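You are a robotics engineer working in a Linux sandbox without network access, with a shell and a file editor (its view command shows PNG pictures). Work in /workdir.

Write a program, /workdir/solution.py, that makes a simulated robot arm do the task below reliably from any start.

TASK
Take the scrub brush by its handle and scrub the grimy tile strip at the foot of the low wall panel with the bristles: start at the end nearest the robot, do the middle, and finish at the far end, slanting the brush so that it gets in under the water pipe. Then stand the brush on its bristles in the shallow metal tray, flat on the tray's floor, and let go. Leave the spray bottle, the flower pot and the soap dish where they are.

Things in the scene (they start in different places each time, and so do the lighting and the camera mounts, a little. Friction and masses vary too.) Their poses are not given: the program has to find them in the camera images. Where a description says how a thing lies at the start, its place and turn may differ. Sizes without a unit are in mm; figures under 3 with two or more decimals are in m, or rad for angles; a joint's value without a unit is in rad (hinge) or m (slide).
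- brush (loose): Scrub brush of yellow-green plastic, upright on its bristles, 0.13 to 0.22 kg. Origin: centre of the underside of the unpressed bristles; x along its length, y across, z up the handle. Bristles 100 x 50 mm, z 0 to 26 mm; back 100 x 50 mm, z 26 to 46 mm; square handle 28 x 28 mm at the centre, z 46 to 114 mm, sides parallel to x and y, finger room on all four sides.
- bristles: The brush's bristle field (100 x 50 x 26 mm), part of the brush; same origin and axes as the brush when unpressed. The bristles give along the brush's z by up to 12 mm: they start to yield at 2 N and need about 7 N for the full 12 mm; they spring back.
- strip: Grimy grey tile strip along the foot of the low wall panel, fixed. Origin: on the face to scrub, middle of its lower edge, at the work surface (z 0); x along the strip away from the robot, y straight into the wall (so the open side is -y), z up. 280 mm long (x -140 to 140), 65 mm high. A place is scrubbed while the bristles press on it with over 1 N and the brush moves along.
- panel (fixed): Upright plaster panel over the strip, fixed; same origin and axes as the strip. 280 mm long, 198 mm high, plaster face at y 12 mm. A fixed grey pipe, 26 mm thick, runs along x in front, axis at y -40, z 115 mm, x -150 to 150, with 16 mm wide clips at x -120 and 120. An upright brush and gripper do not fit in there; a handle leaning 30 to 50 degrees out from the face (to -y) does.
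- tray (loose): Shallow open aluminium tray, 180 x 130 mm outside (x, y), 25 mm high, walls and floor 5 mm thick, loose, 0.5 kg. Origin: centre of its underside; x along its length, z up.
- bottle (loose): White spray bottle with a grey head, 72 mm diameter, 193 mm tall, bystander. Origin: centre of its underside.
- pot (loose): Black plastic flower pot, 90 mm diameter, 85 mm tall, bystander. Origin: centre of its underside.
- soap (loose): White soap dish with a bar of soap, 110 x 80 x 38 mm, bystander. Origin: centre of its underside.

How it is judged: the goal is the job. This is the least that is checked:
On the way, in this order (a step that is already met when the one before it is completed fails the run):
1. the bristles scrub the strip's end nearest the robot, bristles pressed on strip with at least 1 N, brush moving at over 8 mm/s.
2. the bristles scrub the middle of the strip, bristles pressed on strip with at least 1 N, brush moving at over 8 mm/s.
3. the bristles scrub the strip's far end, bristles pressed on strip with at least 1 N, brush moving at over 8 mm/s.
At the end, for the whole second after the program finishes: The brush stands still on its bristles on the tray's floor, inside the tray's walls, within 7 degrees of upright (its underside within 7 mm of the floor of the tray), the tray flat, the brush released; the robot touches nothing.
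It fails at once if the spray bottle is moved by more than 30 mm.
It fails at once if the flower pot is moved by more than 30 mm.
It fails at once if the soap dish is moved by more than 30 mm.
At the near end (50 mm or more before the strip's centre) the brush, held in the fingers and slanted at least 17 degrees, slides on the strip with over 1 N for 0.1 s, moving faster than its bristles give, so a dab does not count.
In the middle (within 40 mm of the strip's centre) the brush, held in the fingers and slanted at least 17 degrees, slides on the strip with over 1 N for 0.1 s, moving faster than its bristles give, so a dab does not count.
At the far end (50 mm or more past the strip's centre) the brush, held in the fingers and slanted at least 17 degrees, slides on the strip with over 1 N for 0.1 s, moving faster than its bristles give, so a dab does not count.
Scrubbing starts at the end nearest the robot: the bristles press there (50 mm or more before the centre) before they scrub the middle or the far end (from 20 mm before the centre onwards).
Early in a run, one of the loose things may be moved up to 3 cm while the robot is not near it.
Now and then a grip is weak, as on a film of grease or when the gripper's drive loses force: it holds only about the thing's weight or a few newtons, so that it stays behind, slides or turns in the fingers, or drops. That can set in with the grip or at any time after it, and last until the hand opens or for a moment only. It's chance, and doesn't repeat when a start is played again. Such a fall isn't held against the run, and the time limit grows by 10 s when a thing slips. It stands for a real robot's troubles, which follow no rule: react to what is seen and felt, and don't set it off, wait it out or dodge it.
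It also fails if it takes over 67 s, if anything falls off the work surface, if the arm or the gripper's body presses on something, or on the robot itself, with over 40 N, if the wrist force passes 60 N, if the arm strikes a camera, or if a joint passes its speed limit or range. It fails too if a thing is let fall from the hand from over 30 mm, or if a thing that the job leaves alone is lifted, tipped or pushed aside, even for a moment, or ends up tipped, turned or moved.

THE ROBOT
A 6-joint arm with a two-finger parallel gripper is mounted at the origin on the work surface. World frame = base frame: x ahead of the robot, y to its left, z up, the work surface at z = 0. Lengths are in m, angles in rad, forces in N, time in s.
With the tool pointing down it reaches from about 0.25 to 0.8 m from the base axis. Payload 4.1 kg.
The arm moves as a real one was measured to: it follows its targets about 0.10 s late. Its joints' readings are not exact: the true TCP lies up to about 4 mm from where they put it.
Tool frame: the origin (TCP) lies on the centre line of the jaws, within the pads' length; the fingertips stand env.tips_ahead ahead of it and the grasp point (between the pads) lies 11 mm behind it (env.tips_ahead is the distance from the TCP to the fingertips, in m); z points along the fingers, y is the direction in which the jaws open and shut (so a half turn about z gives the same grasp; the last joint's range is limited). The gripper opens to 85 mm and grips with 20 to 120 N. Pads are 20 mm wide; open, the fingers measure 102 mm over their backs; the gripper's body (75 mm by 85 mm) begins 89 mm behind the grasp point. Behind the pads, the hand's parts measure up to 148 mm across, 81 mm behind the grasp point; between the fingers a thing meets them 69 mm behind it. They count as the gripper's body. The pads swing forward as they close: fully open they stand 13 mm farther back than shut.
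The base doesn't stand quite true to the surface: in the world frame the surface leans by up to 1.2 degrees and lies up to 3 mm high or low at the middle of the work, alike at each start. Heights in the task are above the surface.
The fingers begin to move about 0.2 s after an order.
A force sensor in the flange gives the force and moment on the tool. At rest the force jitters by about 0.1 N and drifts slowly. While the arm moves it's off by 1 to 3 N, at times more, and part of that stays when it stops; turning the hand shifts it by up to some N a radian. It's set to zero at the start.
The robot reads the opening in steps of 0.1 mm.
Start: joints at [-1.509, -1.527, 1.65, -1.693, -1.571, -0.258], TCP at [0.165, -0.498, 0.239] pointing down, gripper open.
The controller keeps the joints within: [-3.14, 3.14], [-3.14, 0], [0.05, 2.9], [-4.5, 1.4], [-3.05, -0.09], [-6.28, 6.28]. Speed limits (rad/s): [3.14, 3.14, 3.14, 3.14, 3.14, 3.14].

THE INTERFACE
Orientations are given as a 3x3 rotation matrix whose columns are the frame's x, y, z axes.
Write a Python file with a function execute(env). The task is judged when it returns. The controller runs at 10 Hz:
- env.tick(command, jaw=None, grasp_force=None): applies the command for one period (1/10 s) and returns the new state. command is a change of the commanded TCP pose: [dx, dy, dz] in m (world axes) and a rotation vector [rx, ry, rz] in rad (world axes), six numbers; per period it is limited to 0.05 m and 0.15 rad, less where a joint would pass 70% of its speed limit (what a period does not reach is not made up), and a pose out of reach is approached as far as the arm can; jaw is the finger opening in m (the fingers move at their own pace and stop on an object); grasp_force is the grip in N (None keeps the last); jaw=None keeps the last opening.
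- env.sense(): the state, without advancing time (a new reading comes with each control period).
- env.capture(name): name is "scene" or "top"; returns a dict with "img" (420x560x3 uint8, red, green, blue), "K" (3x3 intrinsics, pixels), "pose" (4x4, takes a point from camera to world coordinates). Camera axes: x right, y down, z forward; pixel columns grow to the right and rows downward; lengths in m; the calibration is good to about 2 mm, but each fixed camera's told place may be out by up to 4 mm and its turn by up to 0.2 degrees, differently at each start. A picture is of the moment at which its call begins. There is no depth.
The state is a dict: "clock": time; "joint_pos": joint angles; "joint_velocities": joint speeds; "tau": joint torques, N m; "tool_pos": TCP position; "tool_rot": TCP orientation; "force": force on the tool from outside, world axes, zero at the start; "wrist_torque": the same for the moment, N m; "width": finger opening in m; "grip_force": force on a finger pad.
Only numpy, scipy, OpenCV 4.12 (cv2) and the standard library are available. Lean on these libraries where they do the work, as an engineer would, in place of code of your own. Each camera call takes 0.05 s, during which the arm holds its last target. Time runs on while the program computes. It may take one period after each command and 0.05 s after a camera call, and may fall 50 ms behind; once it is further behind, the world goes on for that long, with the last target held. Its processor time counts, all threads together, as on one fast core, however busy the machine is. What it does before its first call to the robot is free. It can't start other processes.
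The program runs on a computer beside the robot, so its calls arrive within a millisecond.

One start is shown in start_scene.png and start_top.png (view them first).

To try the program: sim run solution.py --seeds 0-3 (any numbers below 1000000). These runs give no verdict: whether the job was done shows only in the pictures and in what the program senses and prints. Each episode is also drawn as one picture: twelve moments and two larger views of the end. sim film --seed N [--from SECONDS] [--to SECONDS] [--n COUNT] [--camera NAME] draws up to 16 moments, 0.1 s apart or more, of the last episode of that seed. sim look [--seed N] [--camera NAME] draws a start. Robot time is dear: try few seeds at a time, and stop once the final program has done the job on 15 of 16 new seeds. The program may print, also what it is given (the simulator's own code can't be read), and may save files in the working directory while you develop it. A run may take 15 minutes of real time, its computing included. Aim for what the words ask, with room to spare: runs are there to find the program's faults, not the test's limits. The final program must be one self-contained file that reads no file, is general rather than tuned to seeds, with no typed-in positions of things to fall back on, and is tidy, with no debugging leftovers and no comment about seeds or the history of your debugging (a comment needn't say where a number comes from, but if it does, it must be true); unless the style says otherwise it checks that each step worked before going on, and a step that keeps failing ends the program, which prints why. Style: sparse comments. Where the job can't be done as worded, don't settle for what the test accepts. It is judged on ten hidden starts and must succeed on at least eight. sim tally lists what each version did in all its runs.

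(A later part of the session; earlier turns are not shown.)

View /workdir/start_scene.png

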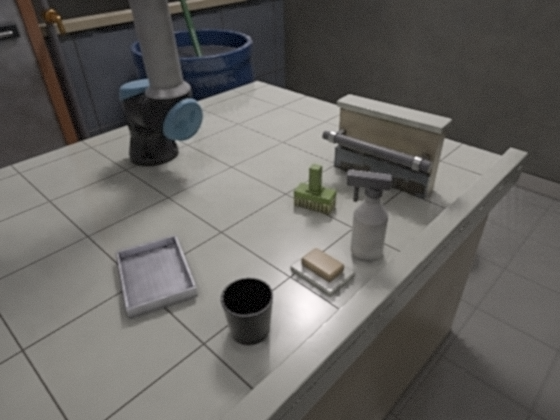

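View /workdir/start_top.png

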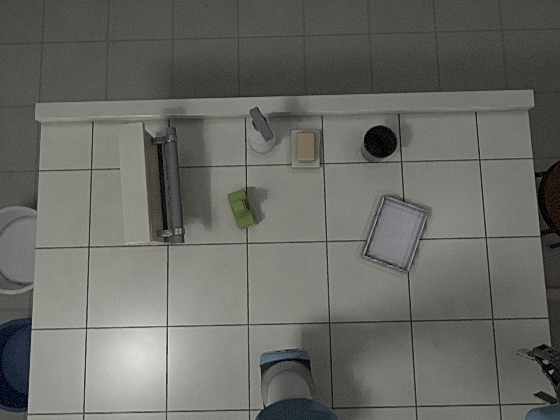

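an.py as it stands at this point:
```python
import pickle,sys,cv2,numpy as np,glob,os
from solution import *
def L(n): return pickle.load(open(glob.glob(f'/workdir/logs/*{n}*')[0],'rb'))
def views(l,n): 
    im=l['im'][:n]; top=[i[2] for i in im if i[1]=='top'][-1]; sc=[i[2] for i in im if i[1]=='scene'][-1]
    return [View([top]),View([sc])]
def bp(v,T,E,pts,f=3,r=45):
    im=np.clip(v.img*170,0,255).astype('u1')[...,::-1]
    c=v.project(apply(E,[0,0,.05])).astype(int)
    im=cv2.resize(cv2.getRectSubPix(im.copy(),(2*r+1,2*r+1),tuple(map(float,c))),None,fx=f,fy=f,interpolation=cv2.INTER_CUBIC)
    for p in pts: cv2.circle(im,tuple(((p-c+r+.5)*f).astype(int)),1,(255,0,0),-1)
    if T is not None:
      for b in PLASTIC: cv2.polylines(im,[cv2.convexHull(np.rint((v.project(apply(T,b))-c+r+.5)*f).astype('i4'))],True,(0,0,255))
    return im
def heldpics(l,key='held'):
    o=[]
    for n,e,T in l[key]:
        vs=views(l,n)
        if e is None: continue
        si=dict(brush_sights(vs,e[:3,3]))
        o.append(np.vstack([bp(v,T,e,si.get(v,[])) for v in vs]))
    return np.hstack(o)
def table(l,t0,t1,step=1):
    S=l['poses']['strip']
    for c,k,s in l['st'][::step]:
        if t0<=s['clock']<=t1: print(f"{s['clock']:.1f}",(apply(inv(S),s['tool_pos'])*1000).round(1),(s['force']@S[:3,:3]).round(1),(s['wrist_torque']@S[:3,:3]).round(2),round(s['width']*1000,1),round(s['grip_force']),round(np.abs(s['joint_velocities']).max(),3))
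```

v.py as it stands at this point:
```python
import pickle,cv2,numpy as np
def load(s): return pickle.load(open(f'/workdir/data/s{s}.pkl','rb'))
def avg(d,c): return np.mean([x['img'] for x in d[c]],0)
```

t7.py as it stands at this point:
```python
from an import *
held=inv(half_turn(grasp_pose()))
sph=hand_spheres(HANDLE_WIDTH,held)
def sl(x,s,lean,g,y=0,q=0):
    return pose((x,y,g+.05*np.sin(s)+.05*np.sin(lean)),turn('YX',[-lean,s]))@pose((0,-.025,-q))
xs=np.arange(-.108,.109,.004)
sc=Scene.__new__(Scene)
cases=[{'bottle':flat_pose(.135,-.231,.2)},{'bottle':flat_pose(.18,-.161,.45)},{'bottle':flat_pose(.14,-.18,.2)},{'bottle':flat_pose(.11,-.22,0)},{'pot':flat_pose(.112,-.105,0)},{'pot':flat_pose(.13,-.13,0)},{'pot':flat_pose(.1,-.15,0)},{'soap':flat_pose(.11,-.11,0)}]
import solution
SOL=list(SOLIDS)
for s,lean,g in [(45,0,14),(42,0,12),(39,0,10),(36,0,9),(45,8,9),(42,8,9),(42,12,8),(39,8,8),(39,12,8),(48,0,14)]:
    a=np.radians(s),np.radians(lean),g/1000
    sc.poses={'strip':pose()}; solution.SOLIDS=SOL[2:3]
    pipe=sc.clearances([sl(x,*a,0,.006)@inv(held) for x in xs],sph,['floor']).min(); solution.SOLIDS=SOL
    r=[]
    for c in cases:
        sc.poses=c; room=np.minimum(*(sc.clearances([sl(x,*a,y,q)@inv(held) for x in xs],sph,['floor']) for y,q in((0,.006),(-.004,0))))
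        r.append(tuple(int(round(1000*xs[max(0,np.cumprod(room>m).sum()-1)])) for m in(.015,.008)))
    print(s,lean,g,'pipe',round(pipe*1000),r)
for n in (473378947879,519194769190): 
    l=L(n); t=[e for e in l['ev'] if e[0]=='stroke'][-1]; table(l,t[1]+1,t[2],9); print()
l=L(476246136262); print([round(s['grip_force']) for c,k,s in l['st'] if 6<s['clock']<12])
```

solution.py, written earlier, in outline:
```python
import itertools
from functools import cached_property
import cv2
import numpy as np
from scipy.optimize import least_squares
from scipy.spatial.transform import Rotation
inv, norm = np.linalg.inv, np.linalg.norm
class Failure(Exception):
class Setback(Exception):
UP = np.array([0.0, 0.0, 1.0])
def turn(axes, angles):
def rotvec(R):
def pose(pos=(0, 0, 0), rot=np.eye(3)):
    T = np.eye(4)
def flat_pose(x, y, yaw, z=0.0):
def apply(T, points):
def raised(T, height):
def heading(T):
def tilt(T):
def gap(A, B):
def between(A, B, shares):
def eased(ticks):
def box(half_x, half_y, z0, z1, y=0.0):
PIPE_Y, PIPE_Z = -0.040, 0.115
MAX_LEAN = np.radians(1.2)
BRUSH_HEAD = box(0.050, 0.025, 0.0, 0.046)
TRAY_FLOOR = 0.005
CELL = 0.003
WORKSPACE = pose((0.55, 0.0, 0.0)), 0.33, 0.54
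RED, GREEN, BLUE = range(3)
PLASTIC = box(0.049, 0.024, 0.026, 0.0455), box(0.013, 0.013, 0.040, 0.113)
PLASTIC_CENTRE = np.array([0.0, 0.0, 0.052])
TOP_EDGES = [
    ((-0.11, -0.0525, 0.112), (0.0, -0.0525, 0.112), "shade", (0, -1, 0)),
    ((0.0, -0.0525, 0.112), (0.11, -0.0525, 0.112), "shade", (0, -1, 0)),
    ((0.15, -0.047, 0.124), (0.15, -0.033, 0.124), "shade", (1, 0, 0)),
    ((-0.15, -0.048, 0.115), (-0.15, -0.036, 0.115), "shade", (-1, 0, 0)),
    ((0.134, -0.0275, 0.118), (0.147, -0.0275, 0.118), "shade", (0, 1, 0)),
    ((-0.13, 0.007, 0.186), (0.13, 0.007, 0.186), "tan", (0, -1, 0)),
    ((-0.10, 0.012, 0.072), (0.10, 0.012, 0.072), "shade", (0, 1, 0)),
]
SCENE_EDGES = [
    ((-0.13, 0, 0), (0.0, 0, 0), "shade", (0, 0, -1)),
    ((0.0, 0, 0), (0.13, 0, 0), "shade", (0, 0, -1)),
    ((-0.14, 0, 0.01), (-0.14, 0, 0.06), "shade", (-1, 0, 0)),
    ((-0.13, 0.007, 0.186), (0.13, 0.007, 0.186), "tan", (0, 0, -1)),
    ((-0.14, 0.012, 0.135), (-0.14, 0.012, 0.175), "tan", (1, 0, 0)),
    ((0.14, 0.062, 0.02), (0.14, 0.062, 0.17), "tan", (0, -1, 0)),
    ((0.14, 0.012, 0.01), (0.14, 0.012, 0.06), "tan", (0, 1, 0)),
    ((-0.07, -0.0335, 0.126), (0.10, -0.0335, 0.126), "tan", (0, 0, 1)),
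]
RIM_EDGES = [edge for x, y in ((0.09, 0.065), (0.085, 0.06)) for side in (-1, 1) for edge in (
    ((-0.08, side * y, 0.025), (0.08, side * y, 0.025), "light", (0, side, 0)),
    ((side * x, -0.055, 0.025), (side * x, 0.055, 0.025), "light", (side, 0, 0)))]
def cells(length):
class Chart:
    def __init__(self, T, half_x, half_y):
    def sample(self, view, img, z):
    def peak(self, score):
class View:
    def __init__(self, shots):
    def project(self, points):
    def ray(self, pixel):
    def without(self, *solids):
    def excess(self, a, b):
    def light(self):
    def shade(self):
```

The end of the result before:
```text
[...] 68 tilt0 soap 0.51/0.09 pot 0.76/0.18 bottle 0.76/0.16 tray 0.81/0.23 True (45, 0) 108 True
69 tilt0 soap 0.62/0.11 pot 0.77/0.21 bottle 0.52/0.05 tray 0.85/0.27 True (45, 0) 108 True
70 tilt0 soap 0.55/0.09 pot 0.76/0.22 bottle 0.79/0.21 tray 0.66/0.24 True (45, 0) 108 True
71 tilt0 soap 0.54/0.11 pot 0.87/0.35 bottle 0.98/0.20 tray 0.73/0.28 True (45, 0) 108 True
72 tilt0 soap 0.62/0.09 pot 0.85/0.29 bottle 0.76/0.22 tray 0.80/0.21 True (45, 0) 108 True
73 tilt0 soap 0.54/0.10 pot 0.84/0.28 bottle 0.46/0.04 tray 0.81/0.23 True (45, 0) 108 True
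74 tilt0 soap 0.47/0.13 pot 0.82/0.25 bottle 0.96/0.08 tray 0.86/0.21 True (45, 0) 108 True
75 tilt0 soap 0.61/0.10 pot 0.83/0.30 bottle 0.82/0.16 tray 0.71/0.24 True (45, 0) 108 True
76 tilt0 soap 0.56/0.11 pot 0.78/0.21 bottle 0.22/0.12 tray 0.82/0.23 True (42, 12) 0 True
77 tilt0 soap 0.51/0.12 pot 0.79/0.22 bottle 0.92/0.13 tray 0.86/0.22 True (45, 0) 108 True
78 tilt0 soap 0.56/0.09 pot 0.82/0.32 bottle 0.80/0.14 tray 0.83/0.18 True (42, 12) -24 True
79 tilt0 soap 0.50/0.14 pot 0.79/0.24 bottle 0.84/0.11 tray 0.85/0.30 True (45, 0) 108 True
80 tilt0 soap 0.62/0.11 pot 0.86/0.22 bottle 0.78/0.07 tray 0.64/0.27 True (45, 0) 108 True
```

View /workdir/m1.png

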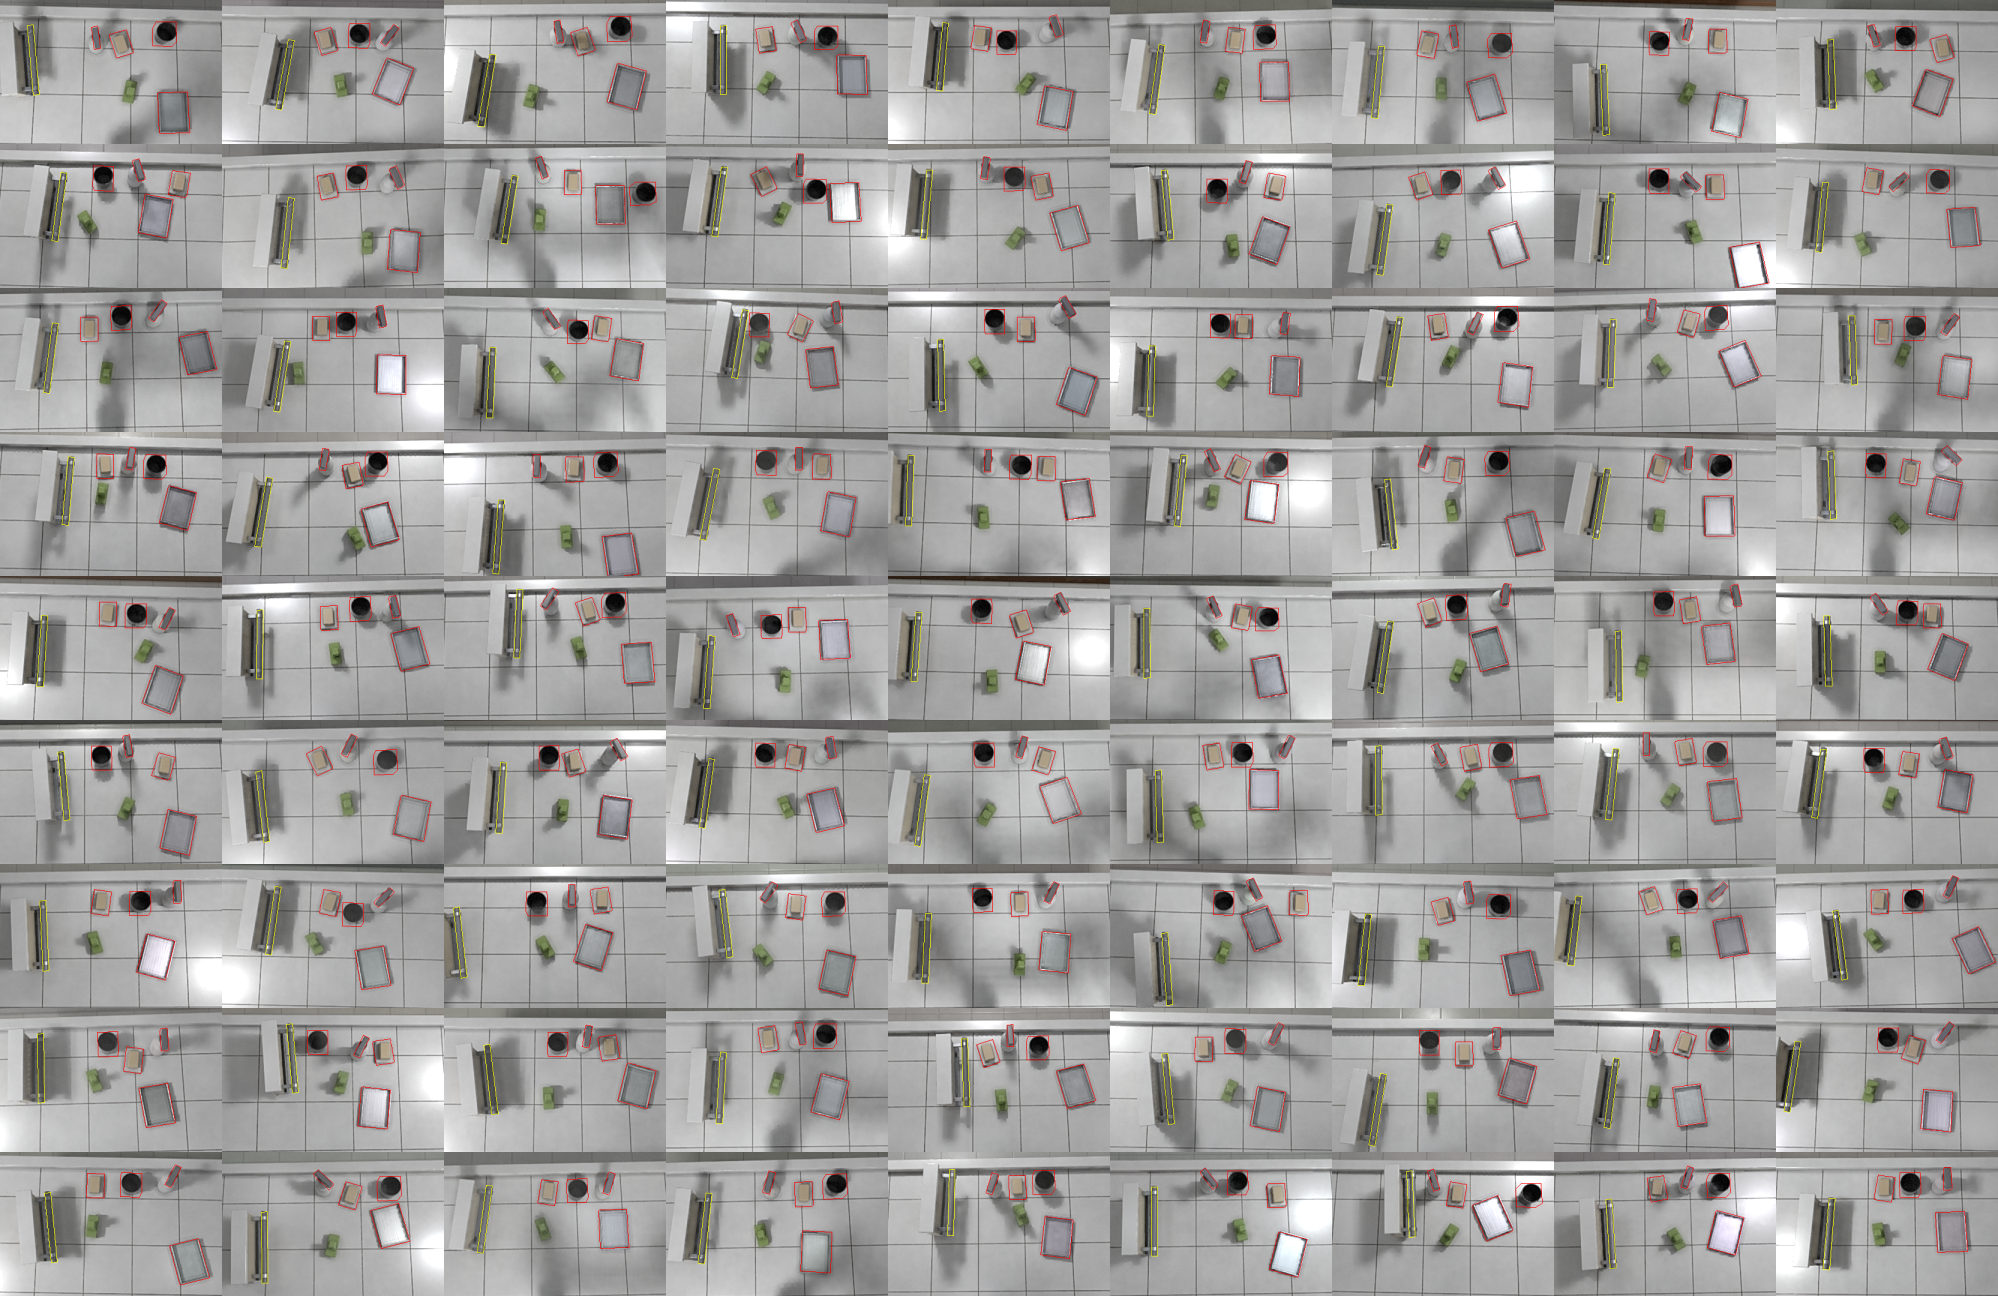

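```bash
cd /workdir; cat > t9.py <<'E'
from an import *
from v import load
import solution
THINGS['bottle']=(find_bottle,.1,THINGS['bottle'][2])
C={};o=[]
for s in (21,32,38,57,76,78,39,52,8,41):
    d=load(s); vs=[View(d['top']),View(d['scene'])]; sc=Scene(vs,find_brush(vs)); S=sc.poses['strip']
    C[s]={k:inv(S)@T for k,T in sc.poses.items()}
    print(s,{k:((T[:2,3]*1000).round().tolist(),round(np.degrees(heading(T)))) for k,T in C[s].items() if T[1,3]>-.3 and k!='strip'})
    r=[]
    for v in vs:
        T=sc.poses['bottle']; c=v.project(apply(T,[0,0,.11])); R=40 if v is vs[0] else 65; f=380/(2*R+1)
        im=cv2.resize(cv2.getRectSubPix(np.clip(v.img[...,::-1]*170,0,255).astype('u1'),(2*R+1,)*2,tuple(map(float,c))),(380,380),interpolation=cv2.INTER_CUBIC)
        a=np.linspace(0,6.3,30); 
        cyl=np.vstack([np.c_[.015+.036*np.cos(a),.036*np.sin(a),a*0+z] for z in(0,.11)])
        for b in (box(.043,.013,.168,.193),cyl): cv2.polylines(im,[cv2.convexHull(np.rint((v.project(apply(T,b))-c+R+.5)*f).astype('i4'))],True,(0,0,255))
        r.append(im)
    o.append(np.vstack(r))
cv2.imwrite('m1.png',np.vstack([np.hstack(o[:5]),np.hstack(o[5:])]))
pickle.dump(C,open('cases.pk','wb'))
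E
python3 t9.py
```

View /workdir/m1.png

```text
21 {'soap': ([133.0, -297.0], -21), 'pot': ([111.0, -105.0], 6)}
32 {'soap': ([137.0, -280.0], -24), 'bottle': ([121.0, -164.0], 30)}
38 {'bottle': ([92.0, -173.0], -34)}
57 {'bottle': ([91.0, -236.0], -34)}
76 {'bottle': ([63.0, -223.0], -18)}
78 {'soap': ([54.0, -250.0], -13), 'bottle': ([78.0, -149.0], 14)}
39 {'pot': ([216.0, -293.0], 3), 'bottle': ([185.0, -142.0], 21)}
52 {'bottle': ([161.0, -177.0], -4)}
8 {'bottle': ([135.0, -228.0], 13)}
41 {}
```

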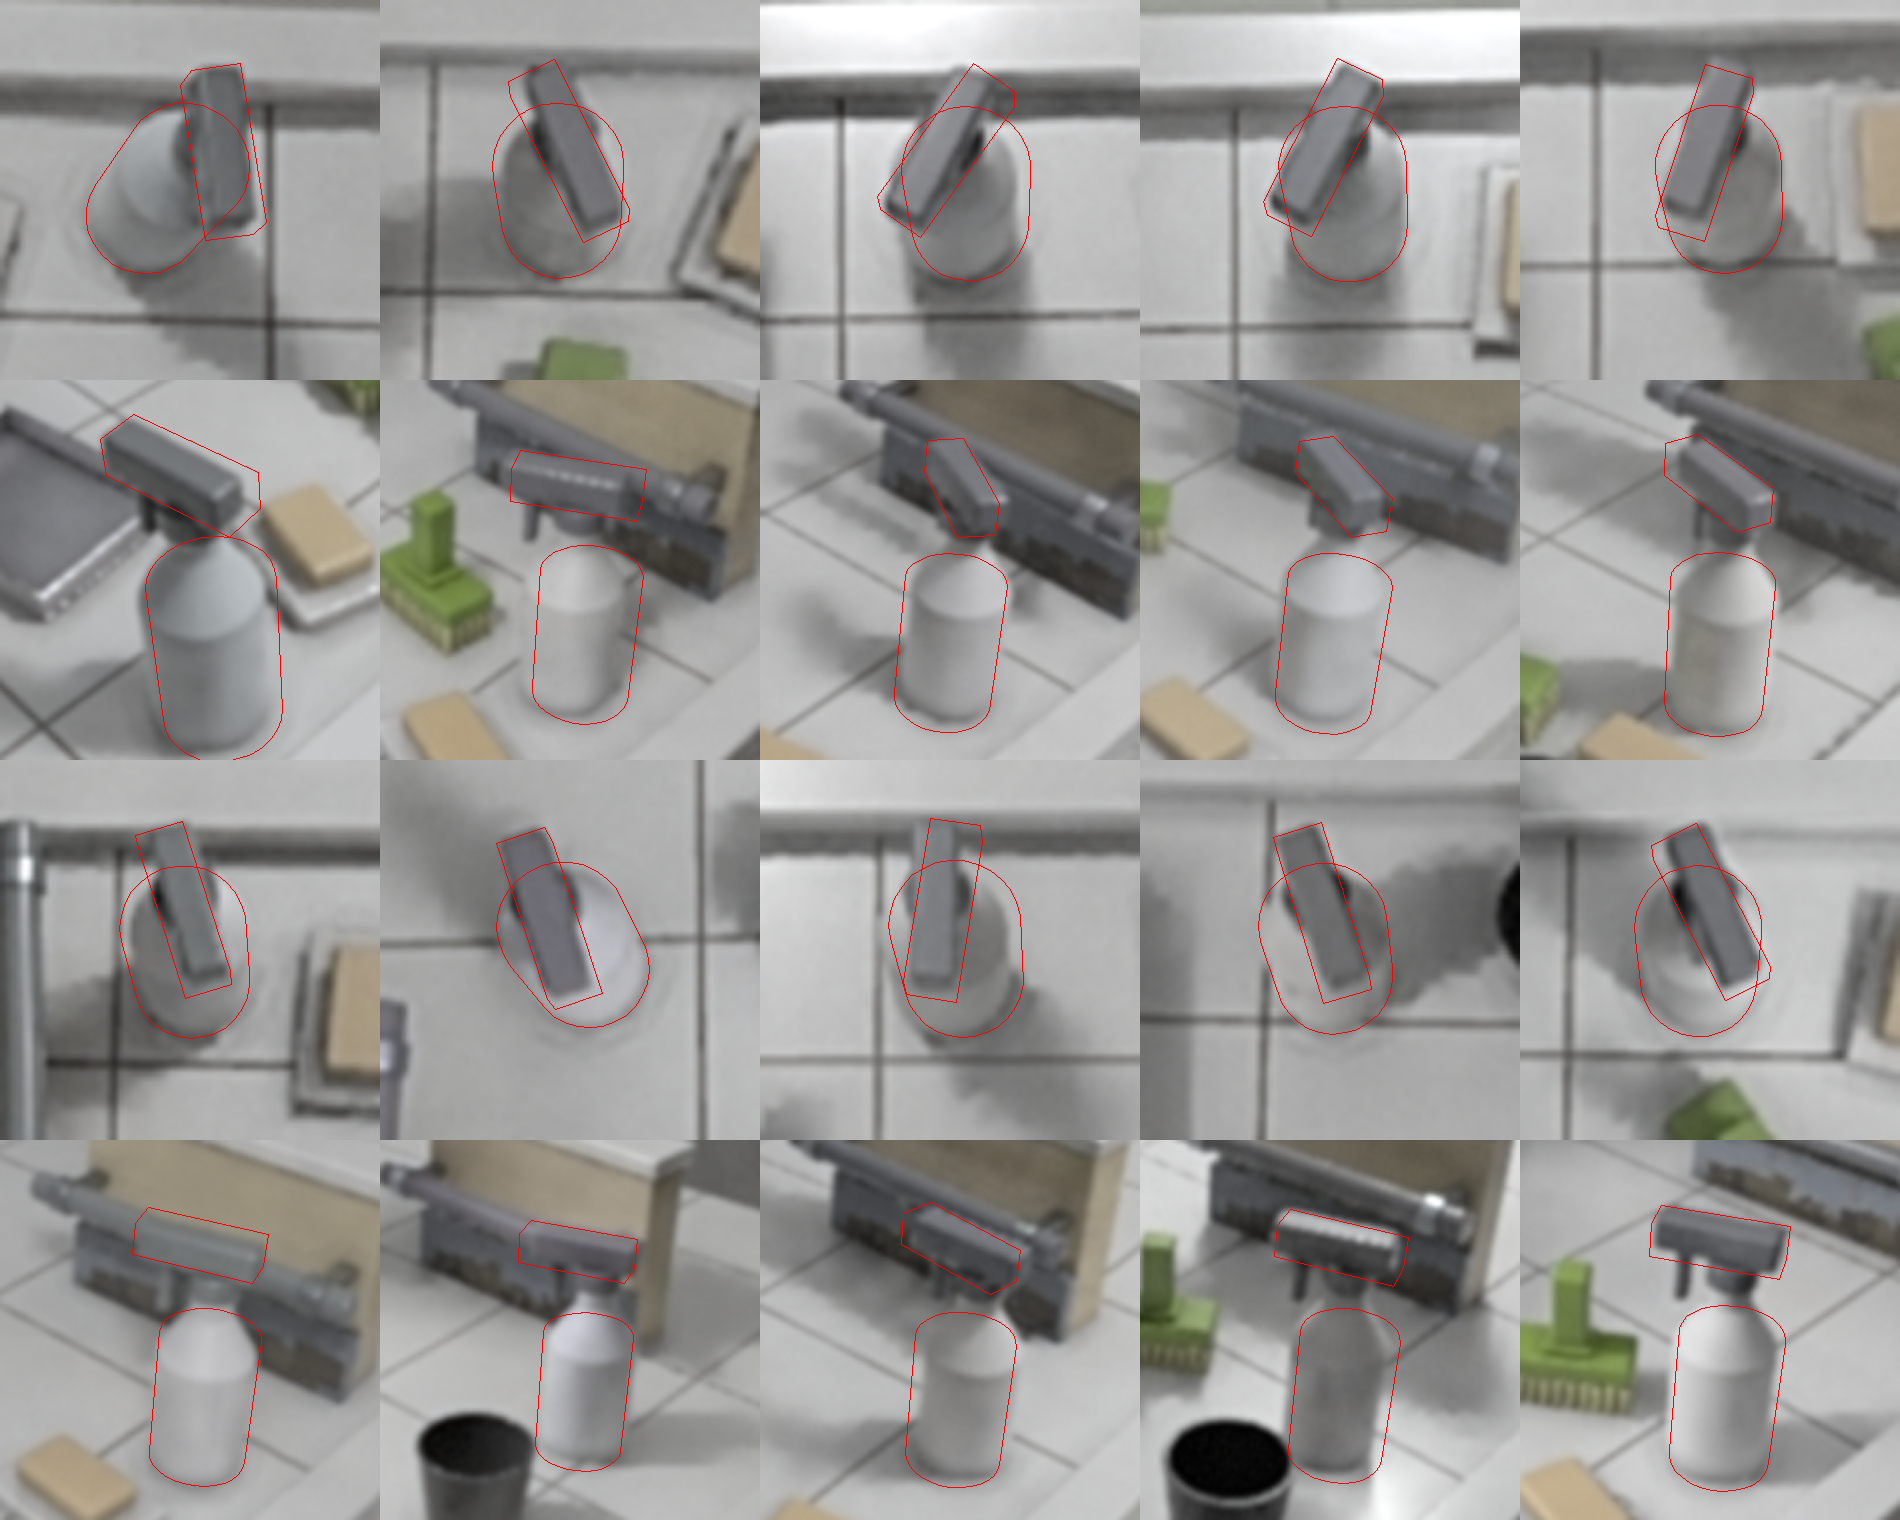

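```bash
cd /workdir; cat > t7.py <<'E'
from an import *
import solution
C=pickle.load(open('cases.pk','rb')); xs=np.arange(-.108,.109,.004); sc=Scene.__new__(Scene)
def gp(pitch,h): return pose(h*UP,turn('ZXY',[np.pi/2,np.pi,pitch]))@pose(PADS_BEHIND*UP)
print(list(C))
for p,h in ((0,.08),(20,.085),(30,.088),(40,.09),(45,.092),(55,.094)):
  for st in [(45,0,.014),(49,0,.012),(47,8,.009),(45,12,.008)]:
    held=max((inv(gp(np.radians(q),h)) for q in(p,-p)),key=lambda H:-(slanted(0,st)@inv(H))[2,2])
    sph=hand_spheres(HANDLE_WIDTH,held); sc.poses={'strip':pose()}; S=list(SOLIDS); solution.SOLIDS=S[1:3]
    pipe=sc.clearances([slanted(x,st,0,.006)@inv(held) for x in xs],sph,['floor']).min(); solution.SOLIDS=S
    r=[]
    for c in C.values():
        sc.poses=c; room=np.minimum(*(sc.clearances([slanted(x,st,y,q)@inv(held) for x in xs],sph,['floor','strip']) for y,q in((0,.006),(-.004,0))))
        r.append(tuple(int(round(1000*xs[max(0,np.cumprod(room>m).sum()-1)])) for m in(.015,.008)))
    print(p,st,'pipe',round(pipe*1000),r[:6])
E
python3 t7.py
cat > t10.py <<'E'
from an import *
from v import load
from multiprocessing import Pool
def fb(top,scene,mask,region,lt,ls,off,dk):
    cues=[(v,np.clip(-v.shade/dk,0,1)*np.clip((v.blue+off)/0.025,l,1)) for v,l in((top,lt),(scene,ls))]
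    def ib(ch): return cv2.blur(np.minimum(*(ch.sample(v,c,.183) for v,c in cues)),(cells(.012),cells(.07)))
    return find_rectangle(top,top.shade-8*top.blue,mask,region,.188,(.08,.024),9,lambda s:np.clip(s/.1,0,1),ib)
V=[(0,.5,0,.2),(0,.5,.01,.2),(.25,.5,0,.2),(0,1,.005,.15),(.2,1,.005,.15)]
def one(s):
    d=load(s); vs=[View(d['top'][:2]),View(d['scene'][:2])]; THINGS['bottle']=(find_bottle,.1,THINGS['bottle'][2]); b=find_brush(vs); sc=Scene(vs,b)
    known=sc.panel+[apply(b,x*1.15) for x in PLASTIC]+[apply(sc.poses[n],THINGS[n][2]) for n in('soap','pot')]
    B=sc.poses['bottle']; r=[]
    for v in V: r.append((fb(*vs,vs[0].without(*known),(pose(B[:3,3]),.07,.07),*v)[0],fb(*vs,vs[0].without(*known,apply(B,box(.06,.03,.17,.193))),WORKSPACE,*v)[0]))
    px=[v.project(apply(B,[0,0,.185])).round().astype(int) for v in vs]
    return r,[(round(float(v.shade[p[1],p[0]]),2),round(float(v.blue[p[1],p[0]]),3)) for v,p in zip(vs,px)]
R=Pool(4).map(one,range(80)); r=np.array([x[0] for x in R])
for i,v in enumerate(V): print(v,np.sort(r[:,i,0])[:6].round(2),np.sort(r[:,i,1])[-3:].round(2),np.sort(r[:,i,0]/r[:,i,1])[:6].round(1))
for s in np.argsort(r[:,0,0])[:8]: print(s,R[s][1])
E
OMP_NUM_THREADS=1 python3 t10.py
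```

```text
[21, 32, 38, 57, 76, 78, 39, 52, 8, 41]
0 (45, 0, 0.014) pipe 3 [(8, 16), (-4, 8), (-40, -32), (-8, 0), (-44, -36), (-64, -56)]
0 (49, 0, 0.012) pipe 2 [(8, 16), (-12, -4), (-48, -40), (-16, -8), (-48, -44), (-64, -60)]
0 (47, 8, 0.009) pipe 2 [(8, 16), (12, 20), (-28, -20), (8, 16), (-28, -20), (-52, -44)]
0 (45, 12, 0.008) pipe 3 [(8, 16), (28, 48), (-16, -8), (24, 32), (-12, -4), (-40, -32)]
20 (45, 0, 0.014) pipe 3 [(8, 16), (28, 40), (-24, -8), (108, 108), (108, 108), (-48, -36)]
20 (49, 0, 0.012) pipe 2 [(8, 16), (16, 28), (-32, -20), (28, 52), (-16, -4), (-56, -48)]
20 (47, 8, 0.009) pipe 2 [(8, 16), (48, 56), (-12, 0), (108, 108), (20, 108), (-32, -20)]
20 (45, 12, 0.008) pipe 3 [(8, 16), (60, 72), (4, 16), (108, 108), (108, 108), (-16, 0)]
30 (45, 0, 0.014) pipe 3 [(8, 16), (56, 68), (0, 8), (108, 108), (108, 108), (-32, -12)]
30 (49, 0, 0.012) pipe 2 [(8, 16), (36, 48), (-20, 0), (108, 108), (108, 108), (-48, -36)]
30 (47, 8, 0.009) pipe 2 [(8, 16), (64, 80), (8, 24), (108, 108), (108, 108), (-12, 0)]
30 (45, 12, 0.008) pipe 3 [(8, 16), (84, 100), (28, 40), (108, 108), (108, 108), (0, 16)]
40 (45, 0, 0.014) pipe 3 [(8, 16), (84, 96), (16, 28), (108, 108), (108, 108), (-8, 8)]
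40 (49, 0, 0.012) pipe 2 [(8, 16), (60, 80), (4, 12), (108, 108), (108, 108), (-32, -8)]
40 (47, 8, 0.009) pipe 2 [(8, 16), (96, 108), (28, 40), (108, 108), (108, 108), (0, 20)]
40 (45, 12, 0.008) pipe 3 [(8, 16), (108, 108), (48, 60), (108, 108), (108, 108), (24, 40)]
45 (45, 0, 0.014) pipe 3 [(8, 16), (96, 108), (28, 48), (108, 108), (108, 108), (0, 28)]
45 (49, 0, 0.012) pipe 2 [(8, 16), (68, 92), (12, 24), (108, 108), (108, 108), (-16, 4)]
45 (47, 8, 0.009) pipe 2 [(8, 16), (104, 108), (40, 52), (108, 108), (108, 108), (8, 32)]
45 (45, 12, 0.008) pipe 3 [(8, 16), (108, 108), (60, 80), (108, 108), (108, 108), (32, 60)]
55 (45, 0, 0.014) pipe 3 [(8, 16), (108, 108), (108, 108), (108, 108), (108, 108), (32, 56)]
55 (49, 0, 0.012) pipe 2 [(8, 16), (104, 108), (40, 108), (108, 108), (108, 108), (4, 32)]
55 (47, 8, 0.009) pipe 2 [(8, 16), (108, 108), (108, 108), (108, 108), (108, 108), (32, 56)]
55 (45, 12, 0.008) pipe 2 [(8, 16), (108, 108), (108, 108), (108, 108), (108, 108), (40, 64)]
(0, 0.5, 0, 0.2) [0.08 0.16 0.18 0.21 0.22 0.22] [0.26 0.29 0.31] [0.9 1.2 1.4 1.4 1.5 1.6]
(0, 0.5, 0.01, 0.2) [0.2  0.32 0.32 0.36 0.37 0.37] [0.29 0.34 0.43] [1.1 1.3 1.5 1.7 1.7 2. ]
(0.25, 0.5, 0, 0.2) [0.09 0.17 0.19 0.21 0.22 0.23] [0.26 0.3  0.31] [0.7 1.1 1.4 1.5 1.5 1.6]
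(0, 1, 0.005, 0.15) [0.17 0.26 0.28 0.31 0.31 0.35] [0.47 0.48 0.53] [0.9 1.  1.1 1.1 1.3 1.4]
(0.2, 1, 0.005, 0.15) [0.17 0.26 0.28 0.31 0.31 0.35] [0.47 0.48 0.53] [0.9 1.  1.1 1.1 1.3 1.4]
24 [(-0.16, 0.006), (-0.29, 0.013)]
8 [(-0.38, 0.009), (-0.74, 0.006)]
54 [(-0.29, 0.01), (-0.24, 0.017)]
2 [(-0.39, 0.014), (-0.63, 0.017)]
76 [(-0.25, 0.022), (-0.34, 0.021)]
46 [(-0.38, 0.012), (-0.1, 0.015)]
47 [(-0.12, 0.018), (-0.2, 0.019)]
17 [(-0.41, 0.018), (-0.17, 0.017)]
```

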